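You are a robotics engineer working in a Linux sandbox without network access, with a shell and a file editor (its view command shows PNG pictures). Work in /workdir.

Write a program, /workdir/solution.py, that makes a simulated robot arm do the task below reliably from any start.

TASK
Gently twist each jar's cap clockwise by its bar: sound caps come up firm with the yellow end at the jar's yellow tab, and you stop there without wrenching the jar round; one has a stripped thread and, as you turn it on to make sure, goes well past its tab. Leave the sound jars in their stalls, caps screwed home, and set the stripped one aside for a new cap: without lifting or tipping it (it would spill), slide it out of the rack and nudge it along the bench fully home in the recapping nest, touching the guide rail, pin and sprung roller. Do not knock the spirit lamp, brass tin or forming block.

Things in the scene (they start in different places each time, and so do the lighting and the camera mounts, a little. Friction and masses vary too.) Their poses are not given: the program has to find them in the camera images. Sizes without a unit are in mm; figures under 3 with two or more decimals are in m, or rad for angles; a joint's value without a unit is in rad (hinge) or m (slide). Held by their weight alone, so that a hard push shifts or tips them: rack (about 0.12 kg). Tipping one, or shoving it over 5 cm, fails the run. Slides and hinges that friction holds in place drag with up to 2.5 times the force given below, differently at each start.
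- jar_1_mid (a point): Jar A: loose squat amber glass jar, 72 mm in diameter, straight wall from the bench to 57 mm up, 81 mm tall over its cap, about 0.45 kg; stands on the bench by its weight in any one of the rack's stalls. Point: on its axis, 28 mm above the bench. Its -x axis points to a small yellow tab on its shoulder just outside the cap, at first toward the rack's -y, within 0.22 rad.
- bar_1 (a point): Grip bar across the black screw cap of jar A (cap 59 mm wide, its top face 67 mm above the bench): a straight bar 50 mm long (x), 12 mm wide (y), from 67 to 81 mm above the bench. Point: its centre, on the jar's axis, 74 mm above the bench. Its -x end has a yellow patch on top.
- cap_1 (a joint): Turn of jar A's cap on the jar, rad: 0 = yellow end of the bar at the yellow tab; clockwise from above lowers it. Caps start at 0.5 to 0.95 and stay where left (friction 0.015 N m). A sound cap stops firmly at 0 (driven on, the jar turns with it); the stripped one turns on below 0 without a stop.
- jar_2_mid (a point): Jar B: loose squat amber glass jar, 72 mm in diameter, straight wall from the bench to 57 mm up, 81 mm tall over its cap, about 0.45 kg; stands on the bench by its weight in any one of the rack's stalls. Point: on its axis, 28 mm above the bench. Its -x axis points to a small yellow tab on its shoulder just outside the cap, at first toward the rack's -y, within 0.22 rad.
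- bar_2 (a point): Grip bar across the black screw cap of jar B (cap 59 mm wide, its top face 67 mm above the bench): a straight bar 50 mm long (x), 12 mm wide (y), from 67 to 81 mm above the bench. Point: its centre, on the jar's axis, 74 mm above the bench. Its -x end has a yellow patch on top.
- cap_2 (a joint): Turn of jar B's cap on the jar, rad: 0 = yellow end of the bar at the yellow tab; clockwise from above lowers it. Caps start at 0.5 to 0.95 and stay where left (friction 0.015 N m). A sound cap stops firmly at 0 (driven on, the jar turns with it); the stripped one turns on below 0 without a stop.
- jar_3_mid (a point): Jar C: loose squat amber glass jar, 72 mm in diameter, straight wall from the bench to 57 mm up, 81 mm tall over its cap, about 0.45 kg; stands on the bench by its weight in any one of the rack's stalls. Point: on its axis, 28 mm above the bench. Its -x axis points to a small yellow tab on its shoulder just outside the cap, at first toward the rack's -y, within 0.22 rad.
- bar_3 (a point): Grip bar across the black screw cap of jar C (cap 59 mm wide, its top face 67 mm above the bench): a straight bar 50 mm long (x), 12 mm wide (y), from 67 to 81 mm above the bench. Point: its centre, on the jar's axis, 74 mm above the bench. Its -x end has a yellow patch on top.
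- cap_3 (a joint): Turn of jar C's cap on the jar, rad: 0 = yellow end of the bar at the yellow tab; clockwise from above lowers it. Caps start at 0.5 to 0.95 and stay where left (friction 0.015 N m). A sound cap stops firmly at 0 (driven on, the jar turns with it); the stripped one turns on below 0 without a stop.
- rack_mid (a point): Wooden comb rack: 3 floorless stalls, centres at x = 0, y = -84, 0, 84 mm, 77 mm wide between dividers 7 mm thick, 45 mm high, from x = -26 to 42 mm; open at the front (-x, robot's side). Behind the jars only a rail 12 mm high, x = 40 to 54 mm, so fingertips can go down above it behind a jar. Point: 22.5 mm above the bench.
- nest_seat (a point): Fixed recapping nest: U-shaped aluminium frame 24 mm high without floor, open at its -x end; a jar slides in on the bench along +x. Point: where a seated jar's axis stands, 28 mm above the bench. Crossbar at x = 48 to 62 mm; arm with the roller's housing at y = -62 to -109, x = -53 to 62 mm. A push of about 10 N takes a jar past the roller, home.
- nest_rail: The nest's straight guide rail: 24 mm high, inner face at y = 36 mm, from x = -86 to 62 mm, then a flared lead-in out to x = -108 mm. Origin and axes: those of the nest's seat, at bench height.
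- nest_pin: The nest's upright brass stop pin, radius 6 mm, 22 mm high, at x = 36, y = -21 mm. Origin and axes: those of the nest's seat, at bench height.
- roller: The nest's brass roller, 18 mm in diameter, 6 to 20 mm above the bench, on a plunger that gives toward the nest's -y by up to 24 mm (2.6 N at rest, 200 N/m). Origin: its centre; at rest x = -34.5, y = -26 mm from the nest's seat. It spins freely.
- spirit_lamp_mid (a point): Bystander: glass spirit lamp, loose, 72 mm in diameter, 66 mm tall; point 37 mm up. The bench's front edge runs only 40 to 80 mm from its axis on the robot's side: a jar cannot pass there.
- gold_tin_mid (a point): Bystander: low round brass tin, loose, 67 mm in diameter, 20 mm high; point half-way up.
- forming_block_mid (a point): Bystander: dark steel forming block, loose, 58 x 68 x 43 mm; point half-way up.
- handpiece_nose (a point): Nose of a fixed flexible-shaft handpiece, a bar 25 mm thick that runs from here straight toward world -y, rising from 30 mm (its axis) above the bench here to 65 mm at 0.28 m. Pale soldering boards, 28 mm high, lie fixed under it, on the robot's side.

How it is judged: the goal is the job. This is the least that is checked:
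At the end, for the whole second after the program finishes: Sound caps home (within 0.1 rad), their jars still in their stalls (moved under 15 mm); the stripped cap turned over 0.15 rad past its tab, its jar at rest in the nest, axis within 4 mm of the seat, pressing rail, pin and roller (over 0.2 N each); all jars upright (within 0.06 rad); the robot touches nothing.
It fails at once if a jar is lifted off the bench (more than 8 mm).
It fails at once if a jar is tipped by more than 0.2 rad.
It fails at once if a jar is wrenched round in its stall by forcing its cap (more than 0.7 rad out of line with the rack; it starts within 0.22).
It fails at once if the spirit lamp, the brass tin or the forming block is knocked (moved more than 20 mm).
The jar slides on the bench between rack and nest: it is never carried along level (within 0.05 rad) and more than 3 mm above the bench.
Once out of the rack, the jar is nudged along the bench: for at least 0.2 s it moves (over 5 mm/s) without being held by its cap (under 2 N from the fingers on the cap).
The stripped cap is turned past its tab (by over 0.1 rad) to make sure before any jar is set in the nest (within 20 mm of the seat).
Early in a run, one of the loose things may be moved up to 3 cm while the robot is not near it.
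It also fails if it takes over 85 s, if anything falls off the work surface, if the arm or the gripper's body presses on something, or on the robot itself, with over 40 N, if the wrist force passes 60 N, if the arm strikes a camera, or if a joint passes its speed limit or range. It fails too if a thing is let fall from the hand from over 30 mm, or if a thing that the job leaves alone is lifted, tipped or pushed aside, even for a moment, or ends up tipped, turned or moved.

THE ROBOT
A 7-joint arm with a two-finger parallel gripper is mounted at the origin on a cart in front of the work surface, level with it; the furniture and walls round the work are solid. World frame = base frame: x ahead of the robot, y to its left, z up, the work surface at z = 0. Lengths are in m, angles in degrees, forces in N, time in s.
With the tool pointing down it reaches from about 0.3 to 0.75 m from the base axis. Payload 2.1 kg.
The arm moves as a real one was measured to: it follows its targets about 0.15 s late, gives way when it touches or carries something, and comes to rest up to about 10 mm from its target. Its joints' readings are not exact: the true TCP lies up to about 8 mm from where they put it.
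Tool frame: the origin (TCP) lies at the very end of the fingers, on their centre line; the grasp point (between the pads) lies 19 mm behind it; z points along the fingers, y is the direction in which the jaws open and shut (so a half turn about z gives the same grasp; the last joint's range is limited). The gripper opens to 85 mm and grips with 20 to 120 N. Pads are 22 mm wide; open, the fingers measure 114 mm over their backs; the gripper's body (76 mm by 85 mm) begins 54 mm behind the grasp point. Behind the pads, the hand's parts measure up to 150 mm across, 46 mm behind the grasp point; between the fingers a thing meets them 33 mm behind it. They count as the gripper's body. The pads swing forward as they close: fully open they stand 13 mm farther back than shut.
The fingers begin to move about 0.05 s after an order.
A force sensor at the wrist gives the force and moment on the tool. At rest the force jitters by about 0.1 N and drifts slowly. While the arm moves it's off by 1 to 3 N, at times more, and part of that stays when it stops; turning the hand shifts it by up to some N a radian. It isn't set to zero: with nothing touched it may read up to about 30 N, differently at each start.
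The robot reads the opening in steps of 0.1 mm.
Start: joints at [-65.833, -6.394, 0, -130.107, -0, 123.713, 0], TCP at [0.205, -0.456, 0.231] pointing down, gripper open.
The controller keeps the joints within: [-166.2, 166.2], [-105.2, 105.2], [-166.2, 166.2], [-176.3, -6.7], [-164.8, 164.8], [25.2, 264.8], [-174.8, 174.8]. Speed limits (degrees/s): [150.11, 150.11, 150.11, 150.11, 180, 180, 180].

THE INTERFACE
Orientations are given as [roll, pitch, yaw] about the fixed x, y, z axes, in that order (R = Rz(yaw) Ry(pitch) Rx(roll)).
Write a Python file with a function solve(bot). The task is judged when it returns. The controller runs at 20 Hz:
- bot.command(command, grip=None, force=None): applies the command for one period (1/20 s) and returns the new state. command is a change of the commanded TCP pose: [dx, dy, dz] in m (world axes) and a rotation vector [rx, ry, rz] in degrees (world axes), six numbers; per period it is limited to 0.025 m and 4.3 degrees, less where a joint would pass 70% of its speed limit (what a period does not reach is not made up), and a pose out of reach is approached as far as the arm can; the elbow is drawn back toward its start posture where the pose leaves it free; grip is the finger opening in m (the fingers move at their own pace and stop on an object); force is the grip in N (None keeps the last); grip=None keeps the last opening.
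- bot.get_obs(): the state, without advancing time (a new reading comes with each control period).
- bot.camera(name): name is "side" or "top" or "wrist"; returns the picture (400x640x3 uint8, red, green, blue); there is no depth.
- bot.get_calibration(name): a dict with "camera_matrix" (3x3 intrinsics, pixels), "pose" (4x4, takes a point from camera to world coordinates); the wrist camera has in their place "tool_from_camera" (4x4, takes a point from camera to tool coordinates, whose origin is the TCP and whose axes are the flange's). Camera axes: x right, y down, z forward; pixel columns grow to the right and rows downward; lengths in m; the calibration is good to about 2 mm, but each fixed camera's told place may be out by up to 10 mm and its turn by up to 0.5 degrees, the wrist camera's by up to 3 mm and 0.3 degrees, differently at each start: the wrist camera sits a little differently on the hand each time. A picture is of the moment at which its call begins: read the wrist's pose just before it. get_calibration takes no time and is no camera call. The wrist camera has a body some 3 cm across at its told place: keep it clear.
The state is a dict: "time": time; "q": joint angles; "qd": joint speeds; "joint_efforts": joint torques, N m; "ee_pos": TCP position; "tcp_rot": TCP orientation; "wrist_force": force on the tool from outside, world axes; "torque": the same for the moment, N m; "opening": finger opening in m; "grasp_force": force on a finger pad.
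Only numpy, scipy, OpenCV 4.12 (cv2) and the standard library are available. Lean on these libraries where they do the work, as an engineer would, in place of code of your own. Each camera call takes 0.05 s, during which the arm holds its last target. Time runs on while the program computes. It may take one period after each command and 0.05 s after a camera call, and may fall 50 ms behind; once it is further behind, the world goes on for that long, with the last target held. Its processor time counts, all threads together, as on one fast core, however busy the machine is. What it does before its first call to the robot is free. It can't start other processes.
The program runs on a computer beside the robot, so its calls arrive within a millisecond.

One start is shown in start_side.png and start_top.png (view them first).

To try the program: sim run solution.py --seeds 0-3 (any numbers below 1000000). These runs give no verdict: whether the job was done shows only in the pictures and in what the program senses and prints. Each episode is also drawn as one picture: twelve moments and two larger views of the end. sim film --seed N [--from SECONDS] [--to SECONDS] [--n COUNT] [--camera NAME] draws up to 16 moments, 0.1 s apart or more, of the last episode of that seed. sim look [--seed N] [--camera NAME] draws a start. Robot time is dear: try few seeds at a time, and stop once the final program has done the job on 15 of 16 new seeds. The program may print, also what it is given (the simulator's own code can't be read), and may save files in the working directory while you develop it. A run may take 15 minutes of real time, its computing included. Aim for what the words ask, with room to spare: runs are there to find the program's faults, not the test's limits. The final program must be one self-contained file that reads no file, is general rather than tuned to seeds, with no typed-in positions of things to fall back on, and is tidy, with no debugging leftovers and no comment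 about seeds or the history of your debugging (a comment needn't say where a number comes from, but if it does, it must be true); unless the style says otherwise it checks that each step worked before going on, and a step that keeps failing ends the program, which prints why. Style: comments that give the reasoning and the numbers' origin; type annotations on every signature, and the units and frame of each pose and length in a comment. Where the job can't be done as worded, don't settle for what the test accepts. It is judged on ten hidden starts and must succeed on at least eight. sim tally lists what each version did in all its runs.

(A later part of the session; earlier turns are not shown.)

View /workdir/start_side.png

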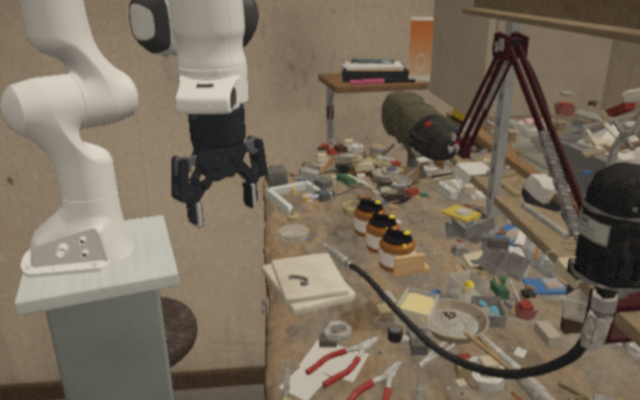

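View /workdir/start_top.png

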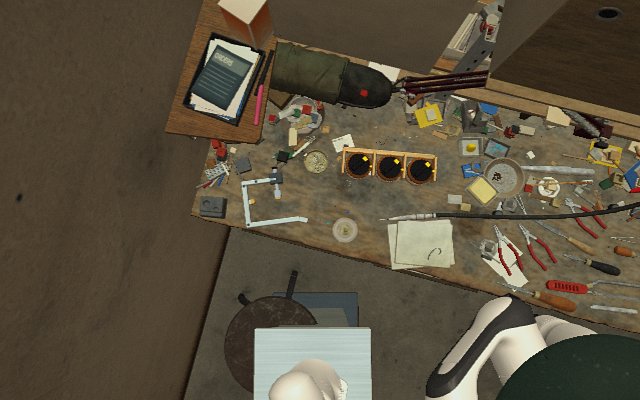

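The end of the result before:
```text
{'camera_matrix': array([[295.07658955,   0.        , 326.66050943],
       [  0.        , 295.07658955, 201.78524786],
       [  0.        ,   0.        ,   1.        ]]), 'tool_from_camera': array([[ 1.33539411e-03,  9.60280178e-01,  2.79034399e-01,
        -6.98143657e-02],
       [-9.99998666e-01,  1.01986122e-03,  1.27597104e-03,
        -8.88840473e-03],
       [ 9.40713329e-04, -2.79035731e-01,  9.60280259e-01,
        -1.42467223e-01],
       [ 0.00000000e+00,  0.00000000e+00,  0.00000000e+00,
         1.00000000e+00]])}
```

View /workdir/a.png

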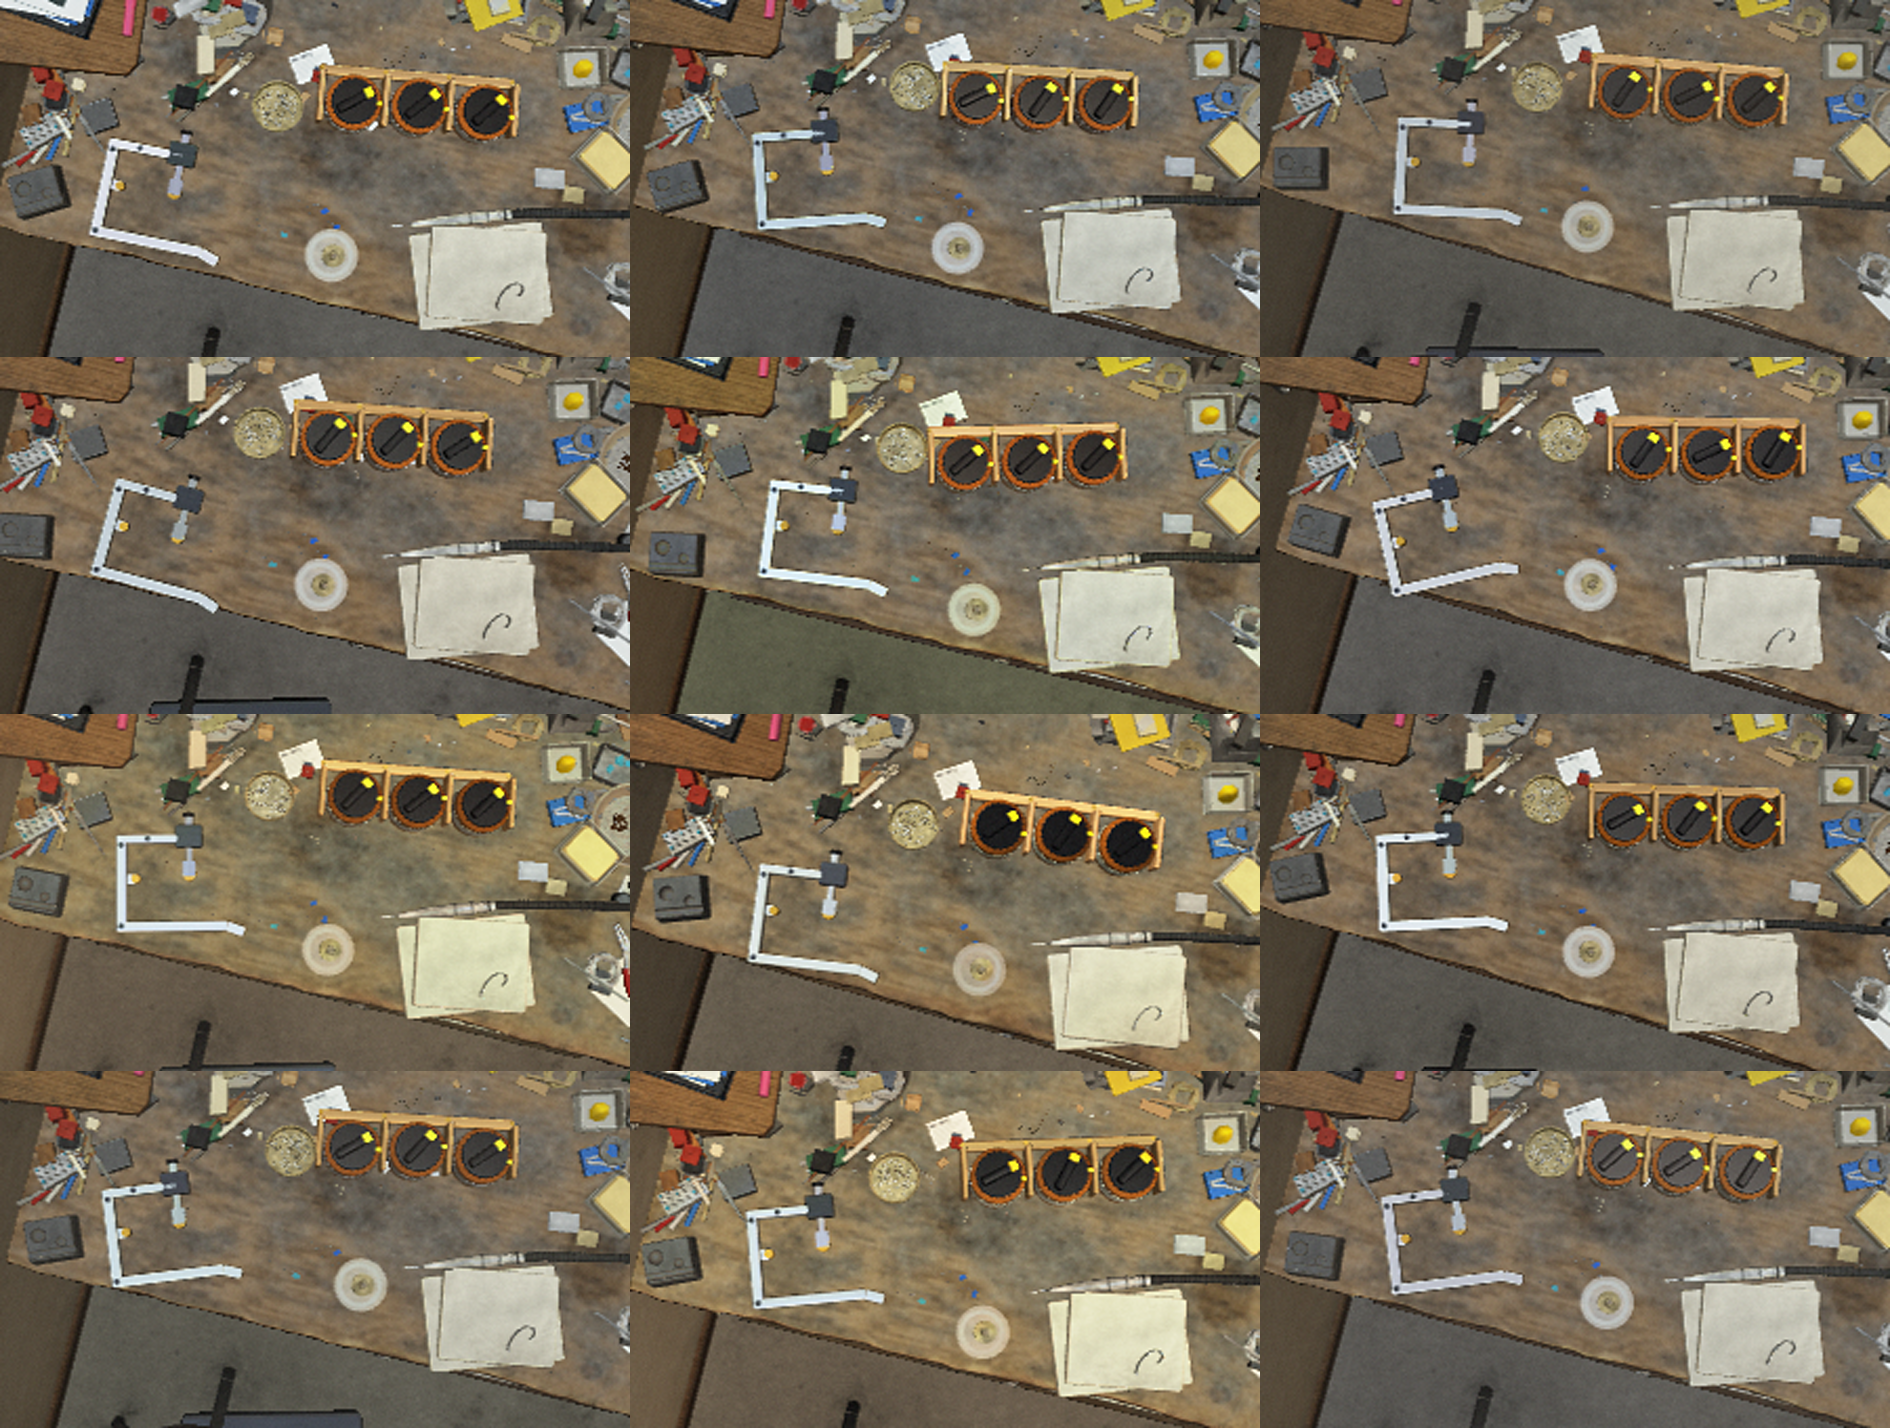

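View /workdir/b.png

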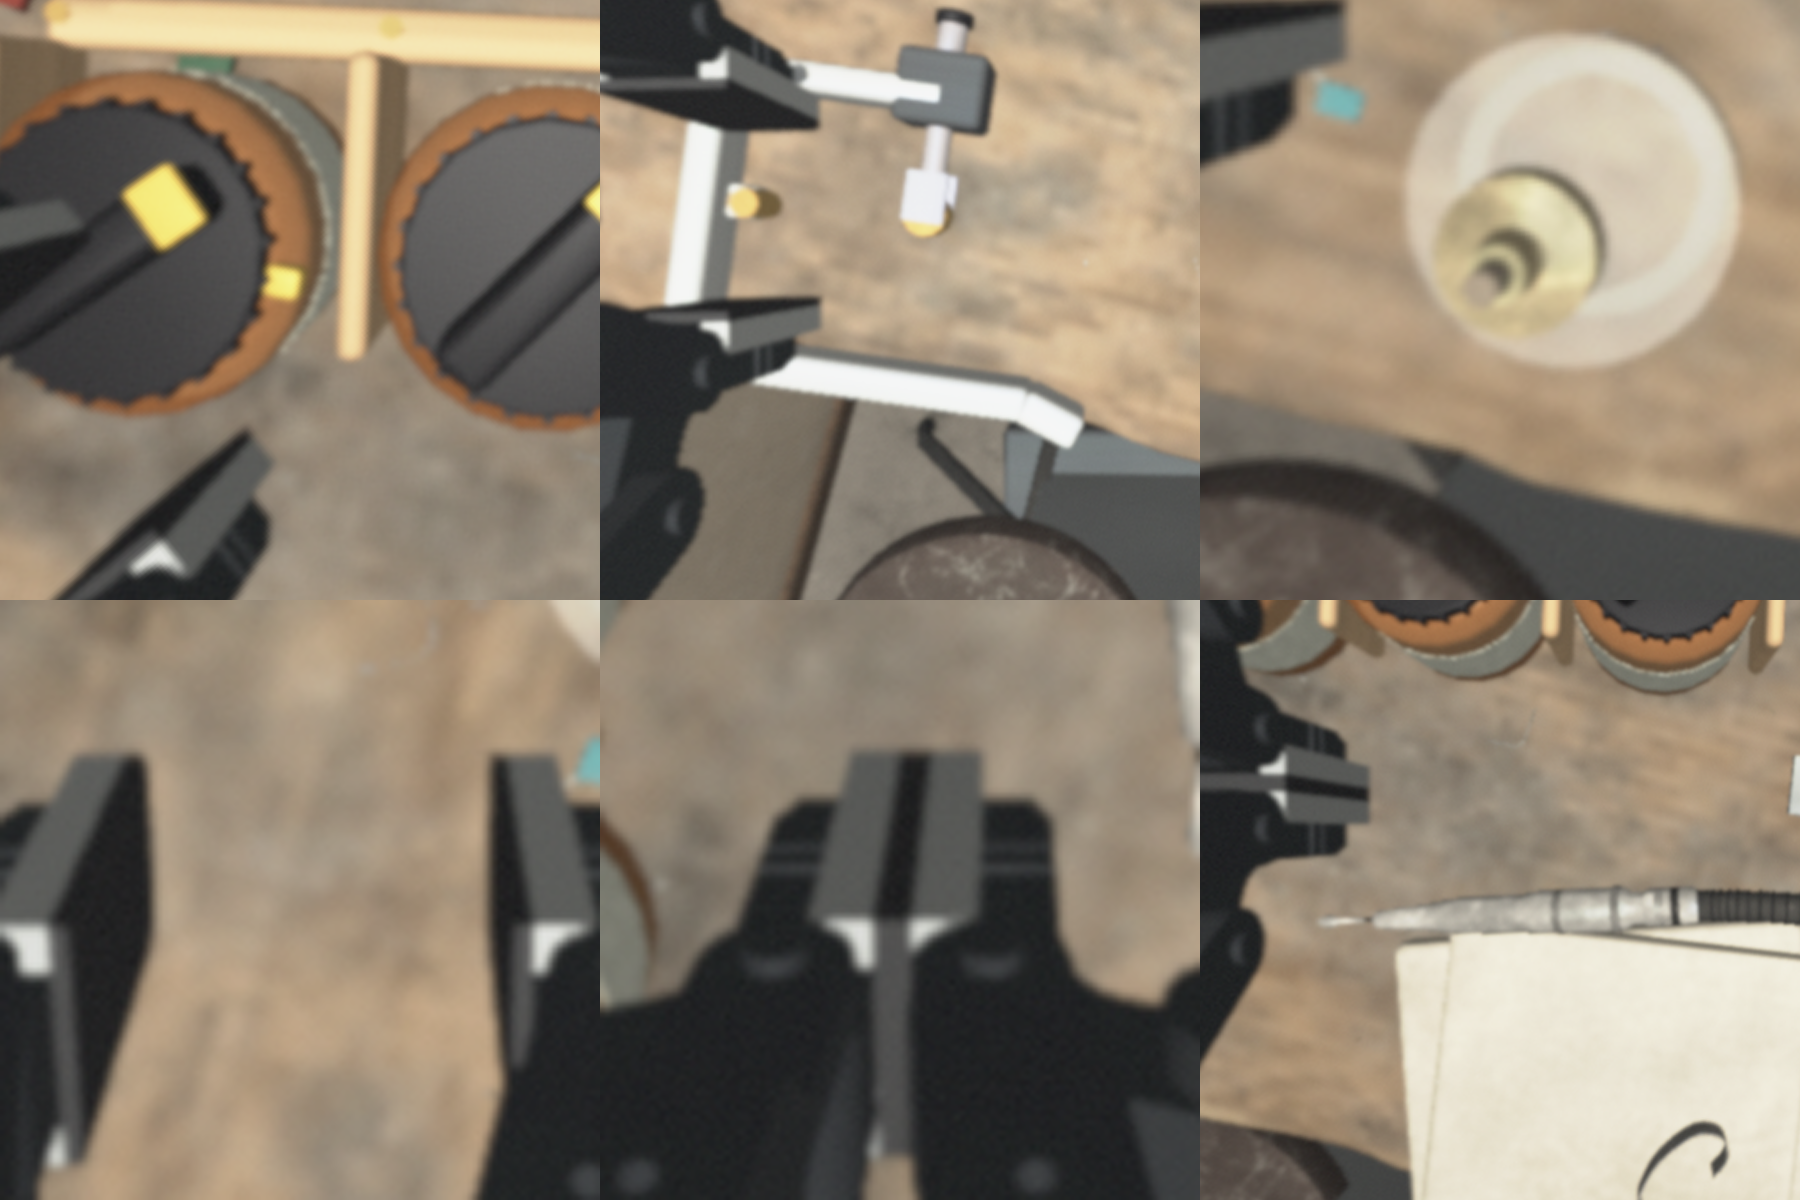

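```bash
cd /workdir; cat > dev/part1.py <<'E'
"""Test three jar caps, then nudge the jar with the stripped cap into the recapping nest.

Units are m, rad, N and s throughout.  Positions are in the world (base) frame unless
a comment names another; yaws and bearings are about world z, anticlockwise from +x.
"""
from collections import deque
from dataclasses import dataclass
from itertools import combinations
from typing import Any, Callable, Optional

import cv2
import numpy as np
from scipy import ndimage
from scipy.interpolate import BSpline
from scipy.optimize import least_squares, minimize
from scipy.spatial.transform import Rotation

Array = np.ndarray

# ---- Sizes from the task sheet (m; heights above the bench) ----
JAR_RADIUS = 0.036
SHOULDER_Z = 0.057
CAP_Z = 0.067
BAR_Z = 0.081
STALL_PITCH = 0.084
LAMP_RADIUS = 0.036
TIN_RADIUS = 0.0335
TIN_Z = 0.020
HANDPIECE_RADIUS = 0.0125
NEST_Z = 0.024
PAD_HALF_WIDTH = 0.011

# ---- Sizes measured in wrist pictures (m) ----
CAP_RIM_RADIUS = 0.0285     # mean outline of the knurled cap
PATCH_RADIUS = 0.019        # jar's axis to the middle of the bar's yellow patch
TAB_RADIUS = 0.033          # jar's axis to the middle of the yellow tab
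TAB_Z = 0.064               # height of the tab
LAMP_WAIST_Z = 0.025        # height at which the lamp is widest
SHAFT_Z = 0.050             # height of the handpiece's axis where its black shaft begins
NOSE_TO_SHAFT = 0.135       # length of the handpiece's metal part

# Centre lines of the nest's bright top faces: x0, y0, x1, y1, half width (m, nest frame).
NEST_BARS = np.array([
    [-0.086, 0.042, 0.056, 0.042, 0.006],       # guide rail
    [-0.104, 0.052, -0.086, 0.042, 0.006],      # flared lead-in
    [0.055, -0.068, 0.055, 0.036, 0.007],       # crossbar
    [-0.015, -0.068, 0.048, -0.068, 0.006],     # arm that carries the roller's housing
])


class Failure(Exception):
    """A step did not work; the message says why."""


# =============================== Geometry ===============================

def unit(bearing: Any) -> Array:
    """Unit vector(s) in the bench plane for bearing(s) in rad."""
    return np.stack([np.cos(bearing), np.sin(bearing)], axis=-1)


def bearing_of(vector: Array) -> Any:
    """Bearing(s) in rad of vector(s) in the bench plane."""
    return np.arctan2(vector[..., 1], vector[..., 0])


def wrap(angle: float, near: float = 0.0) -> float:
    """The same angle (rad), within half a turn of `near`."""
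    return near + (angle - near + np.pi) % (2 * np.pi) - np.pi


def to_world(frame: Array, points: Any) -> Array:
    """World xy (m) of points given in a frame [x, y, yaw] (m, m, rad; world)."""
    return frame[:2] + np.asarray(points) @ unit(frame[2] + np.array([0, np.pi / 2]))


def to_frame(frame: Array, points: Array) -> Array:
    """Inverse of to_world."""
    return (points - frame[:2]) @ unit(frame[2] + np.array([0, np.pi / 2])).T


# ================================ Vision ================================

@dataclass
class View:
    """A picture and the place it was taken from."""
    image: Array        # rows x columns x RGB
    matrix: Array       # 3x3 intrinsics, pixels
    pose: Array         # 4x4, camera to world, m

    def sample(self, xy: Array, z: Any) -> Array:
        """RGB seen at world points xy (n x m x 2) at height(s) z; black off the picture."""
        points = np.dstack([xy, np.broadcast_to(z, xy.shape[:2])])
        rays = (points - self.pose[:3, 3]) @ (self.pose[:3, :3] @ self.matrix.T)
        pixels = (rays[..., :2] / rays[..., 2:]).astype(np.float32)
        return cv2.remap(self.image, pixels, None, cv2.INTER_LINEAR).astype(np.float32)

    def plan(self, centre: Array, half: float, step: float, z: float) -> tuple[Array, Array]:
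        """True-to-scale plan of the plane at height z: its grid (world xy, m) and RGB."""
        ticks = np.arange(-round(half / step), round(half / step) + 1) * step
        grid = centre + np.dstack(np.meshgrid(ticks, ticks, indexing="ij"))
        return grid, self.sample(grid, z)


def redness(rgb: Array) -> Array:
    """About 0.5 on amber glass, 0.2 on the bench and 0 on a cap, however bright the light."""
    return (rgb[..., 0] - rgb[..., 2]) / (rgb[..., 0] + rgb[..., 2] + 20)


def yellowness(rgb: Array) -> Array:
    """Over twice as large on the patch and the tab as on amber glass; 0 on a cap."""
    return rgb[..., 1] - rgb[..., 2]


def peak(score: Array) -> tuple[int, ...]:
    """Index of an array's largest value."""
    return np.unravel_index(np.argmax(score), score.shape)


def cap_candidates(view: View, centre: Array, half: float) -> Array:
    """World xy of black discs ringed with amber within `half` (m) of centre, best first."""
    step = 0.002
    grid, rgb = view.plan(centre, half + JAR_RADIUS, step, CAP_Z)
    radius = np.hypot(*np.mgrid[-18:19, -18:19]) * step
    ring, disc = (radius > 0.029) & (radius < 0.035), radius < 0.026
    score = cv2.filter2D(redness(rgb), -1, ring / ring.sum() - disc / disc.sum())
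    found = (score == ndimage.maximum_filter(score, 21)) & (score > 0.15)
    return grid[found][np.argsort(-score[found])]


def find_row(view: View, centre: Array, half: float) -> Array:
    """World xy of the three jars, in order of rising y: three caps a stall apart in line."""
    for trio in combinations(cap_candidates(view, centre, half)[:8], 3):
        row = np.array(sorted(trio, key=lambda xy: xy[1]))
        gaps = np.diff(row, axis=0)
        # The slack lets one jar stand 30 mm out of its stall.
        if (np.abs(np.linalg.norm(gaps, axis=1) - STALL_PITCH).max() < 0.014
                and np.linalg.norm(gaps[0] - gaps[1]) < 0.07):
            return row
    raise Failure("cannot see three jars in a row")


def fit_cap(view: View, guess: Array) -> Array:
    """World xy of a jar's axis from its cap's outline; guess (world xy) is good to 4 mm."""
    spokes = unit(np.linspace(0, 2 * np.pi, 90, endpoint=False))
    radii = np.arange(0.022, 0.0355, 0.0005)
    centre = guess
    for _ in range(2):
        # On the side facing the camera the outline is the foot of the cap, not its top.
        facing = spokes @ (view.pose[:2, 3] - centre) > CAP_RIM_RADIUS
        heights = np.where(facing, SHOULDER_Z + 0.003, CAP_Z)[:, None]
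        rgb = view.sample(centre + spokes[:, None] * radii[:, None], heights)
        rise = ndimage.gaussian_filter1d(redness(rgb), 1.5, axis=1, order=1)
        clear = (rise.max(axis=1) > 0.025) & (redness(rgb)[:, 0] < 0.2)
        edge = (centre + spokes * radii[rise.argmax(axis=1), None])[clear]
        if len(edge) < 35:
            raise Failure("a cap's outline is hidden")
        fit = least_squares(lambda c: np.linalg.norm(edge - c, axis=1) - CAP_RIM_RADIUS,
                            centre, loss="cauchy", f_scale=0.001)
        centre = fit.x
    if np.median(np.abs(fit.fun)) > 0.0015:
        raise Failure("a cap's outline is not round")
    return centre


def locate_jar(view: View, guess: Array, reach: float) -> Array:
    """World xy of the axis of the jar nearest to guess (world xy), at most `reach` (m) off."""
    caps = cap_candidates(view, guess, reach)
    distance = np.linalg.norm(caps - guess, axis=1)
    if not len(caps) or distance.min() > reach:
        raise Failure("a jar is not where it was last seen")
    return fit_cap(view, caps[distance.argmin()])


def yellow_mark(view: View, axis: Array, radius: float, z: float) -> Array:
    """World xy of the yellow mark at about `radius` (m) from a jar's axis, at height z."""
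    grid, rgb = view.plan(axis, radius + 0.010, 0.0005, z)
    yellow = yellowness(rgb)
    on_circle = np.abs(np.linalg.norm(grid - axis, axis=2) - radius) < 0.0015
    best = peak(cv2.blur(yellow, (5, 5)) * on_circle)
    if yellow[best] < np.median(yellow[on_circle]) + 25:
        raise Failure("a yellow mark is hidden")
    blobs, _ = ndimage.label(yellow > 0.75 * yellow[best])
    near = np.linalg.norm(grid - grid[best], axis=2) < 0.014
    return grid[(blobs == blobs[best]) & near].mean(axis=0)


@dataclass
class Jar:
    """A jar as last seen."""
    axis: Array     # world xy, m
    bar: float      # world bearing of the bar's yellow end, rad
    tab: float      # world bearing of the yellow tab, rad

    @property
    def turn(self) -> float:
        """How far the cap still is from its tab, rad; negative once past it."""
        return wrap(self.bar - self.tab)


def read_jar(view: View, guess: Array, reach: float) -> Jar:
    """Measure the jar within `reach` (m) of guess (world xy)."""
    axis = locate_jar(view, guess, reach)
    return Jar(axis, bearing_of(yellow_mark(view, axis, PATCH_RADIUS, BAR_Z) - axis),
               bearing_of(yellow_mark(view, axis, TAB_RADIUS, TAB_Z) - axis))


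def nest_edges(inset: float) -> tuple[Array, Array]:
    """Pairs of points `inset` (m) inside and outside the nest's top faces (m, nest frame)."""
    inside, outside = [], []
    for x0, y0, x1, y1, half_width in NEST_BARS:
        line = np.linspace([x0, y0], [x1, y1], int(np.hypot(x1 - x0, y1 - y0) / 0.005))[1:-1]
        normal = unit(np.arctan2(y1 - y0, x1 - x0) + np.pi / 2)
        for side in (normal, -normal):
            inside.append(line + side * (half_width - inset))
            outside.append(line + side * (half_width + inset))
    return np.vstack(inside), np.vstack(outside)


def find_nest(view: View, centre: Array, half: float) -> Array:
    """Rough nest frame [x, y, yaw] (world), sought within `half` (m) of centre (world xy)."""
    step, size = 0.004, 65
    grid, rgb = view.plan(centre, half, step, NEST_Z)
    # Aluminium stands out best in blue.  The top hat drops wide pale things such as boards.
    blue = cv2.morphologyEx(rgb[..., 2], cv2.MORPH_TOPHAT, np.ones((7, 7), np.uint8))
    best, frame = -np.inf, np.zeros(3)
    for yaw in np.radians(np.arange(0, 360, 5)):
        template = np.zeros((size, size), np.uint8)
        for bar in NEST_BARS:
            ends = to_world(np.array([0, 0, yaw]), bar[:4].reshape(2, 2)) / step + size // 2
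            cv2.polylines(template, [np.round(ends[:, ::-1]).astype(np.int32)], False, 1, 2)
        score = cv2.matchTemplate(blue, template.astype(np.float32), cv2.TM_CCOEFF)
        score /= template.sum()
        if score.max() > best:
            row, column = peak(score)
            best, frame = score.max(), np.append(grid[row + size // 2, column + size // 2], yaw)
    return fit_nest(view, frame)


def fit_nest(view: View, guess: Array) -> Array:
    """Nest frame [x, y, yaw] (world) fitted to its edges; guess may be 30 mm out."""
    def contrast(frame: Array, edges: tuple[Array, Array]) -> Array:
        """Step in blue across each pair of points, squashed so that no clutter dominates."""
        inside, outside = view.sample(to_world(frame, edges), NEST_Z)[..., 2]
        return np.tanh((inside - outside) / 80)

    wide, narrow = nest_edges(0.005), nest_edges(0.0015)
    shifts = np.mgrid[-8:9, -8:9, 0:1].reshape(3, -1).T * 0.004
    frame = max(guess + shifts, key=lambda trial: contrast(trial, wide).mean())
    for edges in (wide, narrow):
        simplex = frame + np.vstack([np.zeros(3), np.diag([0.002, 0.002, 0.02])])
        frame = minimize(lambda trial: -contrast(trial, edges).mean(), frame, method="Nelder-Mead",
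                         options={"initial_simplex": simplex, "xatol": 2e-4, "fatol": 1e-3}).x
    if np.mean(contrast(frame, narrow) > 0.2) < 0.6:
        raise Failure("cannot see the nest")
    return frame


def find_disc(view: View, centre: Array, radius: float, z: float, tint: Array, name: str) -> Array:
    """World xy of a disc (radius in m, at height z) within 0.2 m of centre (world xy).

    `tint` weighs RGB into a value that is higher in the disc than on the bench all round.
    """
    step = 0.002
    grid, rgb = view.plan(centre, 0.2, step, z)
    value = cv2.GaussianBlur(rgb @ tint.astype(np.float32), (0, 0), 0.8)
    score = np.zeros_like(value)
    spokes = unit(np.linspace(0, 2 * np.pi, 40, endpoint=False))
    for spoke in spokes:
        inner, outer = (np.roll(value, tuple(-np.round(spoke * r / step).astype(int)), (0, 1))
                        for r in (radius - 0.003, radius + 0.003))
        score += np.tanh(inner - outer) / len(spokes)
    score = cv2.GaussianBlur(score, (0, 0), 0.8)
    if score.max() < 0.5:
        raise Failure(f"cannot see the {name}")
    return grid[peak(score)]


def find_lamp(view: View, centre: Array) -> Array:
    """World xy of the lamp: frosted glass, paler and less yellow than the bench."""
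    return find_disc(view, centre, LAMP_RADIUS, LAMP_WAIST_Z, np.array([0, -0.5, 1]) / 10, "lamp")


def find_tin(view: View, centre: Array) -> Array:
    """World xy of the tin: brass, more olive than the brown bench."""
    return find_disc(view, centre, TIN_RADIUS, TIN_Z, np.array([-0.6, 1, -0.4]) / 6, "tin")


def find_handpiece(view: View, row: Array) -> Array:
    """World xy of the handpiece's nose, from its black shaft in front of the row of jars."""
    step = 0.001
    grid, rgb = view.plan(row[0] - [0.12, 0.0], 0.16, step, SHAFT_Z)
    light = np.log(rgb.mean(axis=2) + 10)
    # The shaft is a 14 mm wide strip along y, darker than both its sides.
    strip = cv2.blur(light, (5, 9))
    ridge = np.minimum(np.roll(strip, 14, 0), np.roll(strip, -14, 0)) - strip
    # The metal part carries on from it toward +y: look for the place where dark turns bright.
    behind = np.roll(cv2.blur(ridge, (41, 1)), 20, 1)
    ahead = np.roll(cv2.blur(light, (41, 9)), -20, 1) - np.roll(cv2.blur(light, (41, 9)), 20, 1)
    score = np.minimum(behind, ahead) + 0.2 * (behind + ahead)
    score[grid[..., 0] > row[0, 0] - 2 * JAR_RADIUS] = 0
    if score.max() < 0.6:
        raise Failure("cannot see the handpiece")
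    return grid[peak(score)] + [0.0, NOSE_TO_SHAFT]


def calibrate_mount(image: Array, matrix: Array, told: Array) -> Array:
    """Camera-to-tool transform (4x4, m), shifted so the shut fingertips appear where they are."""
    tip = (np.array([-PAD_HALF_WIDTH, 0, 0]) - told[:3, 3]) @ told[:3, :3]     # camera frame
    expected = (matrix @ tip)[:2] / tip[2]
    u, v = np.round(expected).astype(int)
    grey = cv2.GaussianBlur(image.mean(axis=2), (0, 0), 0.8)
    # The dark pads end against the bench; 14 px covers the mount's 3 mm and 0.3 degrees.
    fall = -np.gradient(grey[v - 14:v + 15, u - 5:u + 6].mean(axis=1))
    row = v - 14 + fall.argmax()
    across = np.gradient(grey[row + 2:row + 5, u - 26:u + 27].mean(axis=0))
    left, right = across[:24].argmin(), 29 + across[29:].argmax()
    if fall.max() < 5 or not 20 <= right - left <= 31:      # the two pads span about 26 px
        raise Failure("cannot see the fingertips")
    seen = np.array([u - 26 + (left + right) / 2, row])
    mount = told.copy()
    mount[:3, 3] -= told[:3, :2] @ ((seen - expected) * tip[2] / matrix[0, 0])
    return mount

E
cat > dev/t1.py <<'E'
import pickle,glob,time
exec(open('dev/part1.py').read())
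np.set_printoptions(precision=4,suppress=True,linewidth=160)
cal,top,log,pics=pickle.load(open(glob.glob('data/p1_*')[0],'rb'))
def tr(f,*a):
    try: return f(*a)
    except Failure as e: return str(e)
for i in range(16):
    im=cv2.imread('data/top_%d.png'%i)[...,::-1].copy()
    v=View(im,cal['top']['camera_matrix'],cal['top']['pose']); t=time.process_time()
    row=find_row(v,np.array([.5,0]),.4); n=tr(find_nest,v,np.array([.5,0]),.45); t=time.process_time()-t
    c=(row[2]+n[:2])/2
    h=tr(find_handpiece,v,row); l=tr(find_lamp,v,c)
    print(i,'%.2f'%t,row.ravel(),n,l,tr(find_tin,v,c),h,'gap',row[:2,0]-h[0],np.linalg.norm(row[2]-l).round(3),to_frame(n,l))
K=cal['wrist']['camera_matrix']; told=cal['wrist']['tool_from_camera']
m=calibrate_mount(pics[7][1],K,told); print(m[:3,3]-told[:3,3])
for M in (told,m):
  for k,(o,im) in enumerate(pics):
    t=np.eye(4); t[:3,:3]=Rotation.from_euler('xyz',o['tcp_rot'],degrees=True).as_matrix(); t[:3,3]=o['ee_pos']
    v=View(im,K,t@M)
    print(k,[tr(read_jar,v,np.array(g),.03) for g in [(.59,-.255),(.59,-.17),(.59,-.085)]])
    print('   ',tr(fit_nest,v,np.array([.45,.13,1.48])),tr(find_lamp,v,np.array([.5,0])),tr(find_tin,v,np.array([.5,0])),tr(find_handpiece,v,np.array([[.59,-.255]])))
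v=View(top,cal['top']['camera_matrix'],cal['top']['pose'])
E
python3 dev/t1.py | sed 's/np.float64//g; s/array//g'
```

```text
0 0.90 [ 0.542 -0.298  0.552 -0.214  0.56  -0.13 ] [0.4484 0.1241 1.6961] [ 0.3842 -0.0929] cannot see the tin [ 0.421 -0.206] gap [0.121 0.131] 0.18 [-0.2073  0.0908]
1 0.39 [ 0.602 -0.276  0.6   -0.192  0.598 -0.106] [0.4718 0.1231 1.8055] [ 0.4249 -0.0955] cannot see the tin [ 0.468 -0.199] gap [0.134 0.132] 0.173 [-0.2016  0.0964]
2 0.22 [ 0.582 -0.316  0.588 -0.232  0.596 -0.15 ] [0.4646 0.1102 1.717 ] [ 0.4063 -0.0879] [ 0.6023 -0.0479] [ 0.462 -0.205] gap [0.12  0.126] 0.2 [-0.1875  0.0865]
3 0.31 [ 0.578 -0.328  0.584 -0.246  0.586 -0.16 ] [0.4539 0.1302 1.4477] [ 0.422  -0.1089] [ 0.602  -0.0309] [ 0.457 -0.212] gap [0.121 0.127] 0.172 [-0.2412  0.0024]
4 0.21 [ 0.562 -0.3    0.57  -0.214  0.578 -0.13 ] [0.4446 0.1471 1.3595] [ 0.3793 -0.1014] [ 0.5773 -0.0314] [ 0.43 -0.2 ] gap [0.132 0.14 ] 0.201 [-0.2567  0.0117]
5 0.23 [ 0.574 -0.286  0.576 -0.202  0.584 -0.12 ] [0.4669 0.1086 1.6286] [ 0.3875 -0.0957] [ 0.6035 -0.0417] [ 0.449 -0.201] gap [0.125 0.127] 0.198 [-0.1994  0.0911]
6 0.18 [ 0.578 -0.312  0.584 -0.23   0.59  -0.144] [0.4813 0.0959 1.5163] [ 0.4177 -0.0961] [ 0.6037 -0.0321] [ 0.446 -0.197] gap [0.132 0.138] 0.179 [-0.1951  0.0531]
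Traceback (most recent call last):
  File "/workdir/dev/t1.py", line 12, in <module>
    c=(row[2]+n[:2])/2
       ~~~~~~^~~~~~
numpy._core._exceptions._UFuncNoLoopError: ufunc 'add' did not contain a loop with signature matching types (dtype('float64'), dtype('<U2')) -> None
```

```bash
cd /workdir; cat > dev/t2.py <<'E'
import pickle,glob,time
exec(open('dev/part1.py').read().replace('< 0.6:\n        raise Failure("cannot see the nest")','< 0:\n        raise Failure("cannot see the nest")'))
cal,top,log,pics=pickle.load(open(glob.glob('data/p1_*')[0],'rb'))
K=cal['wrist']['camera_matrix']; told=cal['wrist']['tool_from_camera']
o,im=pics[5]
t=np.eye(4); t[:3,:3]=Rotation.from_euler('xyz',o['tcp_rot'],degrees=True).as_matrix(); t[:3,3]=o['ee_pos']
vs=[View(im,K,t@told)]+[View(cv2.imread('data/top_%d.png'%i)[...,::-1].copy(),cal['top']['camera_matrix'],cal['top']['pose']) for i in (7,10)]
out=[]
for k,v in enumerate(vs):
    n=find_nest(v,np.array([.5,0]),.45); print(n)
    g=np.dstack(np.meshgrid(np.arange(-.13,.08,.0003),np.arange(.08,-.12,-.0003)))
    a=v.sample(to_world(n,g),.024).astype(np.uint8)[...,::-1].copy()
    for p in list(nest_edges(0)[0])+[(.036,-.021),(-.0345,-.026),(0,0)]: cv2.circle(a,(int((p[0]+.13)/.0003),int((.08-p[1])/.0003)),1,(0,0,255),-1)
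    out.append(a)
cv2.imwrite('a.png',np.hstack(out))
E
python3 dev/t2.py
```

View /workdir/a.png

```text
[0.46149133 0.14049579 1.43389197]
[0.47176337 0.14214532 1.29251492]
[0.48069502 0.12156614 1.55689852]
```

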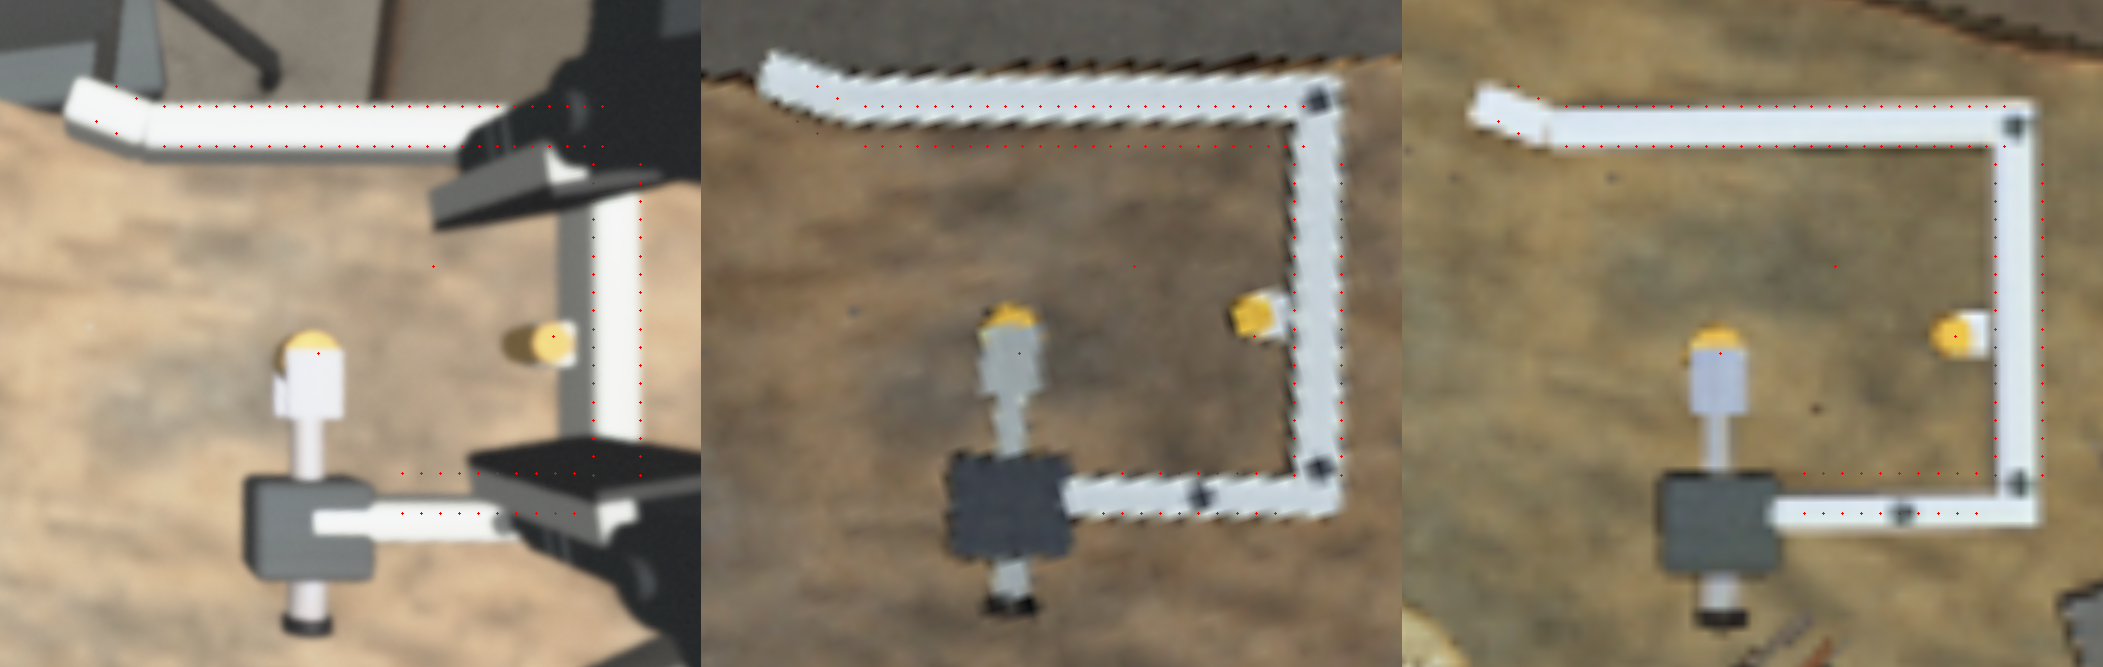

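```bash
cd /workdir; python3 - <<'E'
s=open('dev/part1.py').read()
a=s.index('    [-0.086, 0.042, 0.056'); b=s.index('])\n\n\nclass Failure')
s=s[:a]+'''    [-0.086, 0.043, 0.055, 0.043, 0.007],       # guide rail
    [-0.108, 0.052, -0.086, 0.043, 0.007],      # flared lead-in
    [0.055, -0.072, 0.055, 0.038, 0.007],       # crossbar
    [-0.017, -0.074, 0.050, -0.074, 0.005],     # arm that carries the roller's housing
'''+s[b:]
open('dev/part1.py','w').write(s)
E
python3 dev/t1.py | sed 's/np.float64//g; s/array//g'
```

```text
0 0.33 [ 0.542 -0.298  0.552 -0.214  0.56  -0.13 ] [0.4494 0.124  1.6882] [ 0.3847 -0.093 ] cannot see the tin [ 0.421 -0.206] gap [0.121 0.131] 0.179 [-0.2079  0.0897]
1 0.21 [ 0.602 -0.276  0.6   -0.192  0.598 -0.106] [0.4729 0.1233 1.8013] [ 0.4254 -0.0954] cannot see the tin [ 0.468 -0.199] gap [0.134 0.132] 0.173 [-0.202   0.0961]
2 0.17 [ 0.582 -0.316  0.588 -0.232  0.596 -0.15 ] [0.4655 0.1104 1.7127] [ 0.4068 -0.0878] [ 0.6028 -0.0478] [ 0.462 -0.205] gap [0.12  0.126] 0.199 [-0.1879  0.0862]
3 0.18 [ 0.578 -0.328  0.584 -0.246  0.586 -0.16 ] [0.4548 0.1303 1.4423] [ 0.4224 -0.1088] [ 0.6024 -0.0308] [ 0.457 -0.212] gap [0.121 0.127] 0.171 [-0.2413  0.0015]
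4 0.16 [ 0.562 -0.3    0.57  -0.214  0.578 -0.13 ] [0.4459 0.1474 1.3535] [ 0.38   -0.1013] [ 0.578  -0.0313] [ 0.43 -0.2 ] gap [0.132 0.14 ] 0.2 [-0.2571  0.0108]
5 0.17 [ 0.574 -0.286  0.576 -0.202  0.584 -0.12 ] [0.4679 0.1089 1.6281] [ 0.3879 -0.0956] [ 0.6039 -0.0416] [ 0.449 -0.201] gap [0.125 0.127] 0.198 [-0.1995  0.0915]
6 0.16 [ 0.578 -0.312  0.584 -0.23   0.59  -0.144] [0.4825 0.096  1.5089] [ 0.4162 -0.096 ] [ 0.6042 -0.032 ] [ 0.446 -0.197] gap [0.132 0.138] 0.18 [-0.1957  0.0542]
7 0.16 [ 0.59  -0.266  0.6   -0.182  0.604 -0.098] [0.4653 0.1441 1.2905] [ 0.4167 -0.087 ] [ 0.6187 -0.009 ] [ 0.462 -0.187] gap [0.128 0.138] 0.188 [-0.2355 -0.0172]
8 0.37 [ 0.578 -0.272  0.574 -0.188  0.574 -0.106] [0.4708 0.0993 1.4384] [ 0.3824 -0.1174] [ 0.3824 -0.1174] [ 0.449 -0.199] gap [0.129 0.125] 0.192 [-0.2264  0.0591]
9 0.21 [ 0.584 -0.336  0.582 -0.252  0.586 -0.168] [0.4635 0.1108 1.7881] [ 0.4147 -0.1006] [ 0.6127 -0.0666] [ 0.317 -0.343] gap [0.267 0.265] 0.184 [-0.1959  0.0932]
10 0.20 [ 0.588 -0.298  0.596 -0.214  0.604 -0.132] [0.4809 0.121  1.5723] [ 0.4044 -0.0955] cannot see the tin [ 0.46  -0.181] gap [0.128 0.136] 0.203 [-0.2164  0.0768]
11 0.18 [ 0.538 -0.316  0.552 -0.232  0.562 -0.148] [0.4342 0.1139 1.4366] [ 0.3781 -0.1231] [ 0.5701 -0.0411] [ 0.418 -0.213] gap [0.12  0.134] 0.186 [-0.2423  0.0239]
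12 0.19 [ 0.568 -0.308  0.57  -0.226  0.572 -0.142] [0.4833 0.1182 1.6082] [ 0.4016 -0.0979] [ 0.6056 -0.0439] [ 0.435 -0.192] gap [0.133 0.135] 0.176 [-0.2129  0.0897]
13 0.20 [ 0.598 -0.298  0.606 -0.212  0.61  -0.13 ] [0.4894 0.1315 1.6748] [ 0.4317 -0.1392] [ 0.6137 -0.0492] [ 0.465 -0.218] gap [0.133 0.141] 0.179 [-0.2633  0.0855]
14 0.22 [ 0.578 -0.32   0.574 -0.234  0.574 -0.148] [0.4592 0.1153 1.6444] [ 0.3706 -0.1283] cannot see the tin [ 0.438 -0.212] gap [0.14  0.136] 0.204 [-0.2365  0.1063]
15 0.20 [ 0.576 -0.302  0.586 -0.216  0.598 -0.13 ] [0.4804 0.1054 1.6783] [ 0.4092 -0.1223] [ 0.6112 -0.0503] [ 0.448 -0.218] gap [0.128 0.138] 0.189 [-0.2188  0.0952]
Traceback (most recent call last):
  File "/workdir/dev/t1.py", line 16, in <module>
    m=calibrate_mount(pics[7][1],K,told); print(m[:3,3]-told[:3,3])
  File "<string>", line 319, in calibrate_mount
Failure: cannot see the fingertips
```

```bash
cd /workdir; python3 - <<'E'
import pickle,glob,numpy as np
from scipy.spatial.transform import Rotation as R
np.set_printoptions(precision=3,suppress=True,linewidth=250)
cal,top,log,pics=pickle.load(open(glob.glob('data/p1_*')[0],'rb'))
g=pics[7][1].mean(2).astype(int)
print(g[234:252,290:326])
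# lag fit
t=np.array([o['time'] for c,q,o in log]); c=np.array([c for c,q,o in log]); m=np.array([o['ee_pos'] for c,q,o in log])
y=np.unwrap([R.from_quat(q).as_euler('xyz')[2] for c_,q,o in log]); ym=np.unwrap(np.radians([o['tcp_rot'][2] for c_,q,o in log]))
for lag in np.arange(.05,.3,.025):
    r=np.array([np.interp(t-lag,t,c[:,k]) for k in range(3)]).T
    print(round(lag,3),np.std(np.diff(m-r,axis=0))*1e3,np.std(np.diff(ym-np.interp(t-lag,t,y))))
E
```

```text
[[131 131 131 130 128 130 130 130 131 132 130 131 130 129 129 130 130 130 128 130 131 132 131 131 132 130 131 130 129 130 132 135 137 141 142 144]
 [131 132 133 131 130 131 130 130 132 131 131 130 129 127 128 129 129 128 128 129 130 131 133 134 133 131 130 129 128 130 132 136 138 141 144 144]
 [133 133 133 132 131 130 131 131 130 131 131 129 129 129 128 127 128 129 128 131 133 133 135 135 134 132 131 129 129 132 134 136 139 142 144 146]
 [134 133 133 133 133 133 132 131 132 130 131 129 129 128 127 127 127 128 129 130 132 135 137 137 136 131 132 130 130 131 133 136 141 142 144 146]
 [133 133 134 133 133 131 129 128 128 128 127 127 126 125 125 125 123 124 125 127 130 132 135 135 133 130 127 125 127 127 133 137 140 144 144 146]
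 [133 133 134 132 130 123 120 119 118 119 118 118 118 116 114 110 108 108 109 111 113 118 123 124 124 122 118 118 117 119 124 133 140 144 145 148]
 [134 134 134 131 124 114 107 104 104 104 102 103 103 101  94  86  80  78  80  81  85  94 103 107 107 105 104 102 102 104 111 125 137 144 147 149]
 [133 132 133 129 119 104  94  92  92  91  92  92  92  86  77  63  51  50  50  52  59  77  89  91  93  92  92  91  91  93  99 118 135 145 147 151]
 [133 133 133 129 115  99  89  89  88  87  87  87  88  82  69  52  36  36  35  37  53  72  85  86  88  88  87  87  88  89  97 116 135 145 149 151]
 [133 133 133 125 111  95  87  88  87  87  87  87  87  81  64  44  33  32  31  36  54  74  85  86  88  88  88  87  88  89  96 116 135 146 150 150]
 [133 132 130 122 106  94  88  88  87  88  88  86  87  78  62  44  31  32  30  34  54  74  85  87  86  87  88  88  88  89  96 116 135 146 150 152]
 [133 132 129 118 102  92  88  87  88  87  86  88  86  79  59  42  34  32  30  38  58  77  85  87  88  86  88  87  86  88  98 115 135 145 150 152]
 [131 131 127 113  98  90  87  87  87  87  86  86  86  75  56  37  30  29  33  41  58  77  85  88  86  86  87  87  88  88  98 116 135 146 150 151]
 [132 131 124 108  94  88  87  89  87  87  87  85  83  71  54  34  32  29  31  44  61  77  85  87  87  87  87  87  87  89  96 115 134 143 146 148]
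 [122 120 114 102  93  88  86  87  87  86  86  85  81  68  48  35  28  28  33  45  65  81  86  87  87  86  86  88  87  88  94 110 124 131 134 135]
 [ 95  97  95  93  89  88  87  87  86  86  88  86  80  65  46  32  31  29  32  47  68  81  87  86  88  87  87  87  87  87  89  95 100 103 104 105]
 [ 65  68  78  83  87  86  88  88  87  87  87  87  79  61  42  31  30  30  34  51  72  82  87  87  88  87  86  87  86  85  83  76  69  68  68  68]
 [ 44  54  70  82  86  86  88  88  87  86  87  85  77  60  40  31  33  30  37  53  74  84  86  88  88  86  86  88  88  86  80  67  50  43  41  43]]
0.05 0.6157993111368816 0.004559985293111451
0.075 0.4991354292017275 0.0037705546931441685
0.1 0.39610215349987143 0.003043777438912577
0.125 0.3063419810541355 0.0022905338533914872
0.15 0.2619680456472193 0.0016889023513734628
0.175 0.27637136601569795 0.0012347621181964656
0.2 0.3492396901866309 0.0013493574054468727
0.225 0.4467976702750616 0.0017826416837762851
0.25 0.561356668580595 0.002481680664566317
0.275 0.6764450428283104 0.0031649587258278686
```

```bash
cd /workdir; python3 - <<'E'
s=open('dev/part1.py').read()
a=s.index('    u, v = np.round(expected)'); b=s.index('    mount = told.copy()')
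s=s[:a]+'''    corner = np.round(expected).astype(int) - 25
    grey = image[corner[1]:corner[1] + 51, corner[0]:corner[0] + 51].mean(axis=2)
    # The black rubber facings make a 5 px stripe between the grey pads.  It ends at the tips.
    stripe = cv2.blur(grey, (3, 1))
    depth = np.minimum(np.roll(stripe, 6, 1), np.roll(stripe, -6, 1)) - stripe
    depth = cv2.blur(depth, (1, 5))
    end = np.roll(depth, -3, 0) - np.maximum(np.roll(depth, 3, 0), 0)
    window = end[12:39, 12:39]      # 13 px either way covers the mount's 3 mm and 0.3 degrees
    if window.max() < 8:
        raise Failure("cannot see the fingertips")
    row, column = np.array(peak(window)) + 12
    row += np.gradient(stripe[row - 4:row + 5, column]).argmin() - 4
    seen = corner + [column, row]
'''+s[b:]
open('dev/part1.py','w').write(s)
E
python3 dev/t1.py | sed 's/np.float64//g; s/array//g' | tail -33
```

```text
[-0.003  -0.0015  0.0009]
0 [Jar(axis=([ 0.5908, -0.2424]), bar=(-0.7758753236701672), tab=(-1.6132685034896457)), Jar(axis=([ 0.5935, -0.1558]), bar=(-0.9587178092384759), tab=(-1.77635547802832)), 'a jar is not where it was last seen']
    cannot see the nest [ 0.428 -0.104] [ 0.61 -0.14] [ 0.458 -0.207]
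1 [Jar(axis=([ 0.5877, -0.2382]), bar=(-0.7616445325970034), tab=(-1.6008408821450681)), 'a jar is not where it was last seen', 'a jar is not where it was last seen']
    cannot see the nest cannot see the lamp cannot see the tin [ 0.323 -0.201]
2 [Jar(axis=([ 0.5861, -0.2389]), bar=(-0.8312882782610749), tab=(-1.600372339495862)), Jar(axis=([ 0.5896, -0.1526]), bar=(-0.9778012896155461), tab=(-1.7695662103837064)), 'a jar is not where it was last seen']
    cannot see the nest cannot see the lamp cannot see the tin [ 0.322 -0.151]
3 [Jar(axis=([ 0.5847, -0.2415]), bar=(-0.5919708366866001), tab=(-2.0048270445714835)), Jar(axis=([ 0.5886, -0.1532]), bar=(-1.0088260033589598), tab=(-1.75497511923642)), 'a jar is not where it was last seen']
    cannot see the nest [ 0.582 -0.154] [ 0.582 -0.15 ] [ 0.314 -0.076]
4 ['a yellow mark is hidden', Jar(axis=([ 0.5936, -0.1552]), bar=(-0.9630667593342468), tab=(-0.6886318974553911)), 'a jar is not where it was last seen']
    cannot see the nest [ 0.428 -0.102] [ 0.612 -0.152] [ 0.411 -0.12 ]
5 ['a jar is not where it was last seen', 'a jar is not where it was last seen', 'a jar is not where it was last seen']
    [0.463  0.1403 1.4256] [0.486 0.166] [ 0.612 -0.026] cannot see the handpiece
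6 ['a jar is not where it was last seen', Jar(axis=([ 0.5922, -0.1553]), bar=(-0.9523511148285548), tab=(-0.5522998140529402)), 'a jar is not where it was last seen']
    cannot see the nest [ 0.426 -0.104] [ 0.61  -0.022] cannot see the handpiece
7 [Jar(axis=([ 0.5918, -0.2393]), bar=(-0.762026170248173), tab=(-1.6114397563798084)), 'a jar is not where it was last seen', 'a jar is not where it was last seen']
    cannot see the nest cannot see the lamp cannot see the tin [ 0.459 -0.205]
0 [Jar(axis=([ 0.5888, -0.2455]), bar=(-0.7752814968470457), tab=(-1.6127165692565417)), Jar(axis=([ 0.5916, -0.1591]), bar=(-0.9584530604470349), tab=(-1.776373744285943)), 'a jar is not where it was last seen']
    cannot see the nest [ 0.426 -0.108] [ 0.608 -0.142] [ 0.457 -0.209]
1 [Jar(axis=([ 0.5881, -0.2419]), bar=(-0.7750937703929898), tab=(-1.6092428043270846)), 'a jar is not where it was last seen', 'a jar is not where it was last seen']
    cannot see the nest cannot see the lamp cannot see the tin [ 0.323 -0.203]
2 [Jar(axis=([ 0.587 , -0.2424]), bar=(-0.8207163649180168), tab=(-1.601293959049703)), Jar(axis=([ 0.5904, -0.1562]), bar=(-0.9780785563807595), tab=(-1.766925102422459)), 'a jar is not where it was last seen']
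    cannot see the nest cannot see the lamp cannot see the tin [ 0.314 -0.147]
3 ['a yellow mark is hidden', Jar(axis=([ 0.5896, -0.1567]), bar=(-1.0071934400409088), tab=(-1.7584335934198074)), 'a jar is not where it was last seen']
    cannot see the nest [ 0.584 -0.156] [ 0.582 -0.154] [ 0.314 -0.078]
4 ['a yellow mark is hidden', Jar(axis=([ 0.5919, -0.1586]), bar=(-0.961852013134639), tab=(-1.7712140125417601)), 'a jar is not where it was last seen']
    cannot see the nest [ 0.426 -0.106] [ 0.61  -0.156] [ 0.4   -0.123]
5 ['a jar is not where it was last seen', 'a jar is not where it was last seen', 'a jar is not where it was last seen']
    [0.4614 0.1368 1.427 ] [0.484 0.166] [ 0.61  -0.028] cannot see the handpiece
6 ['a jar is not where it was last seen', Jar(axis=([ 0.59  , -0.1585]), bar=(-0.9559978467503688), tab=(-1.775647662506418)), 'a jar is not where it was last seen']
    cannot see the nest [ 0.424 -0.106] [ 0.606 -0.026] cannot see the handpiece
7 [Jar(axis=([ 0.59  , -0.2427]), bar=(-0.7672958543173938), tab=(-1.6140574199237292)), 'a jar is not where it was last seen', 'a jar is not where it was last seen']
    cannot see the nest cannot see the lamp cannot see the tin [ 0.458 -0.208]
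```

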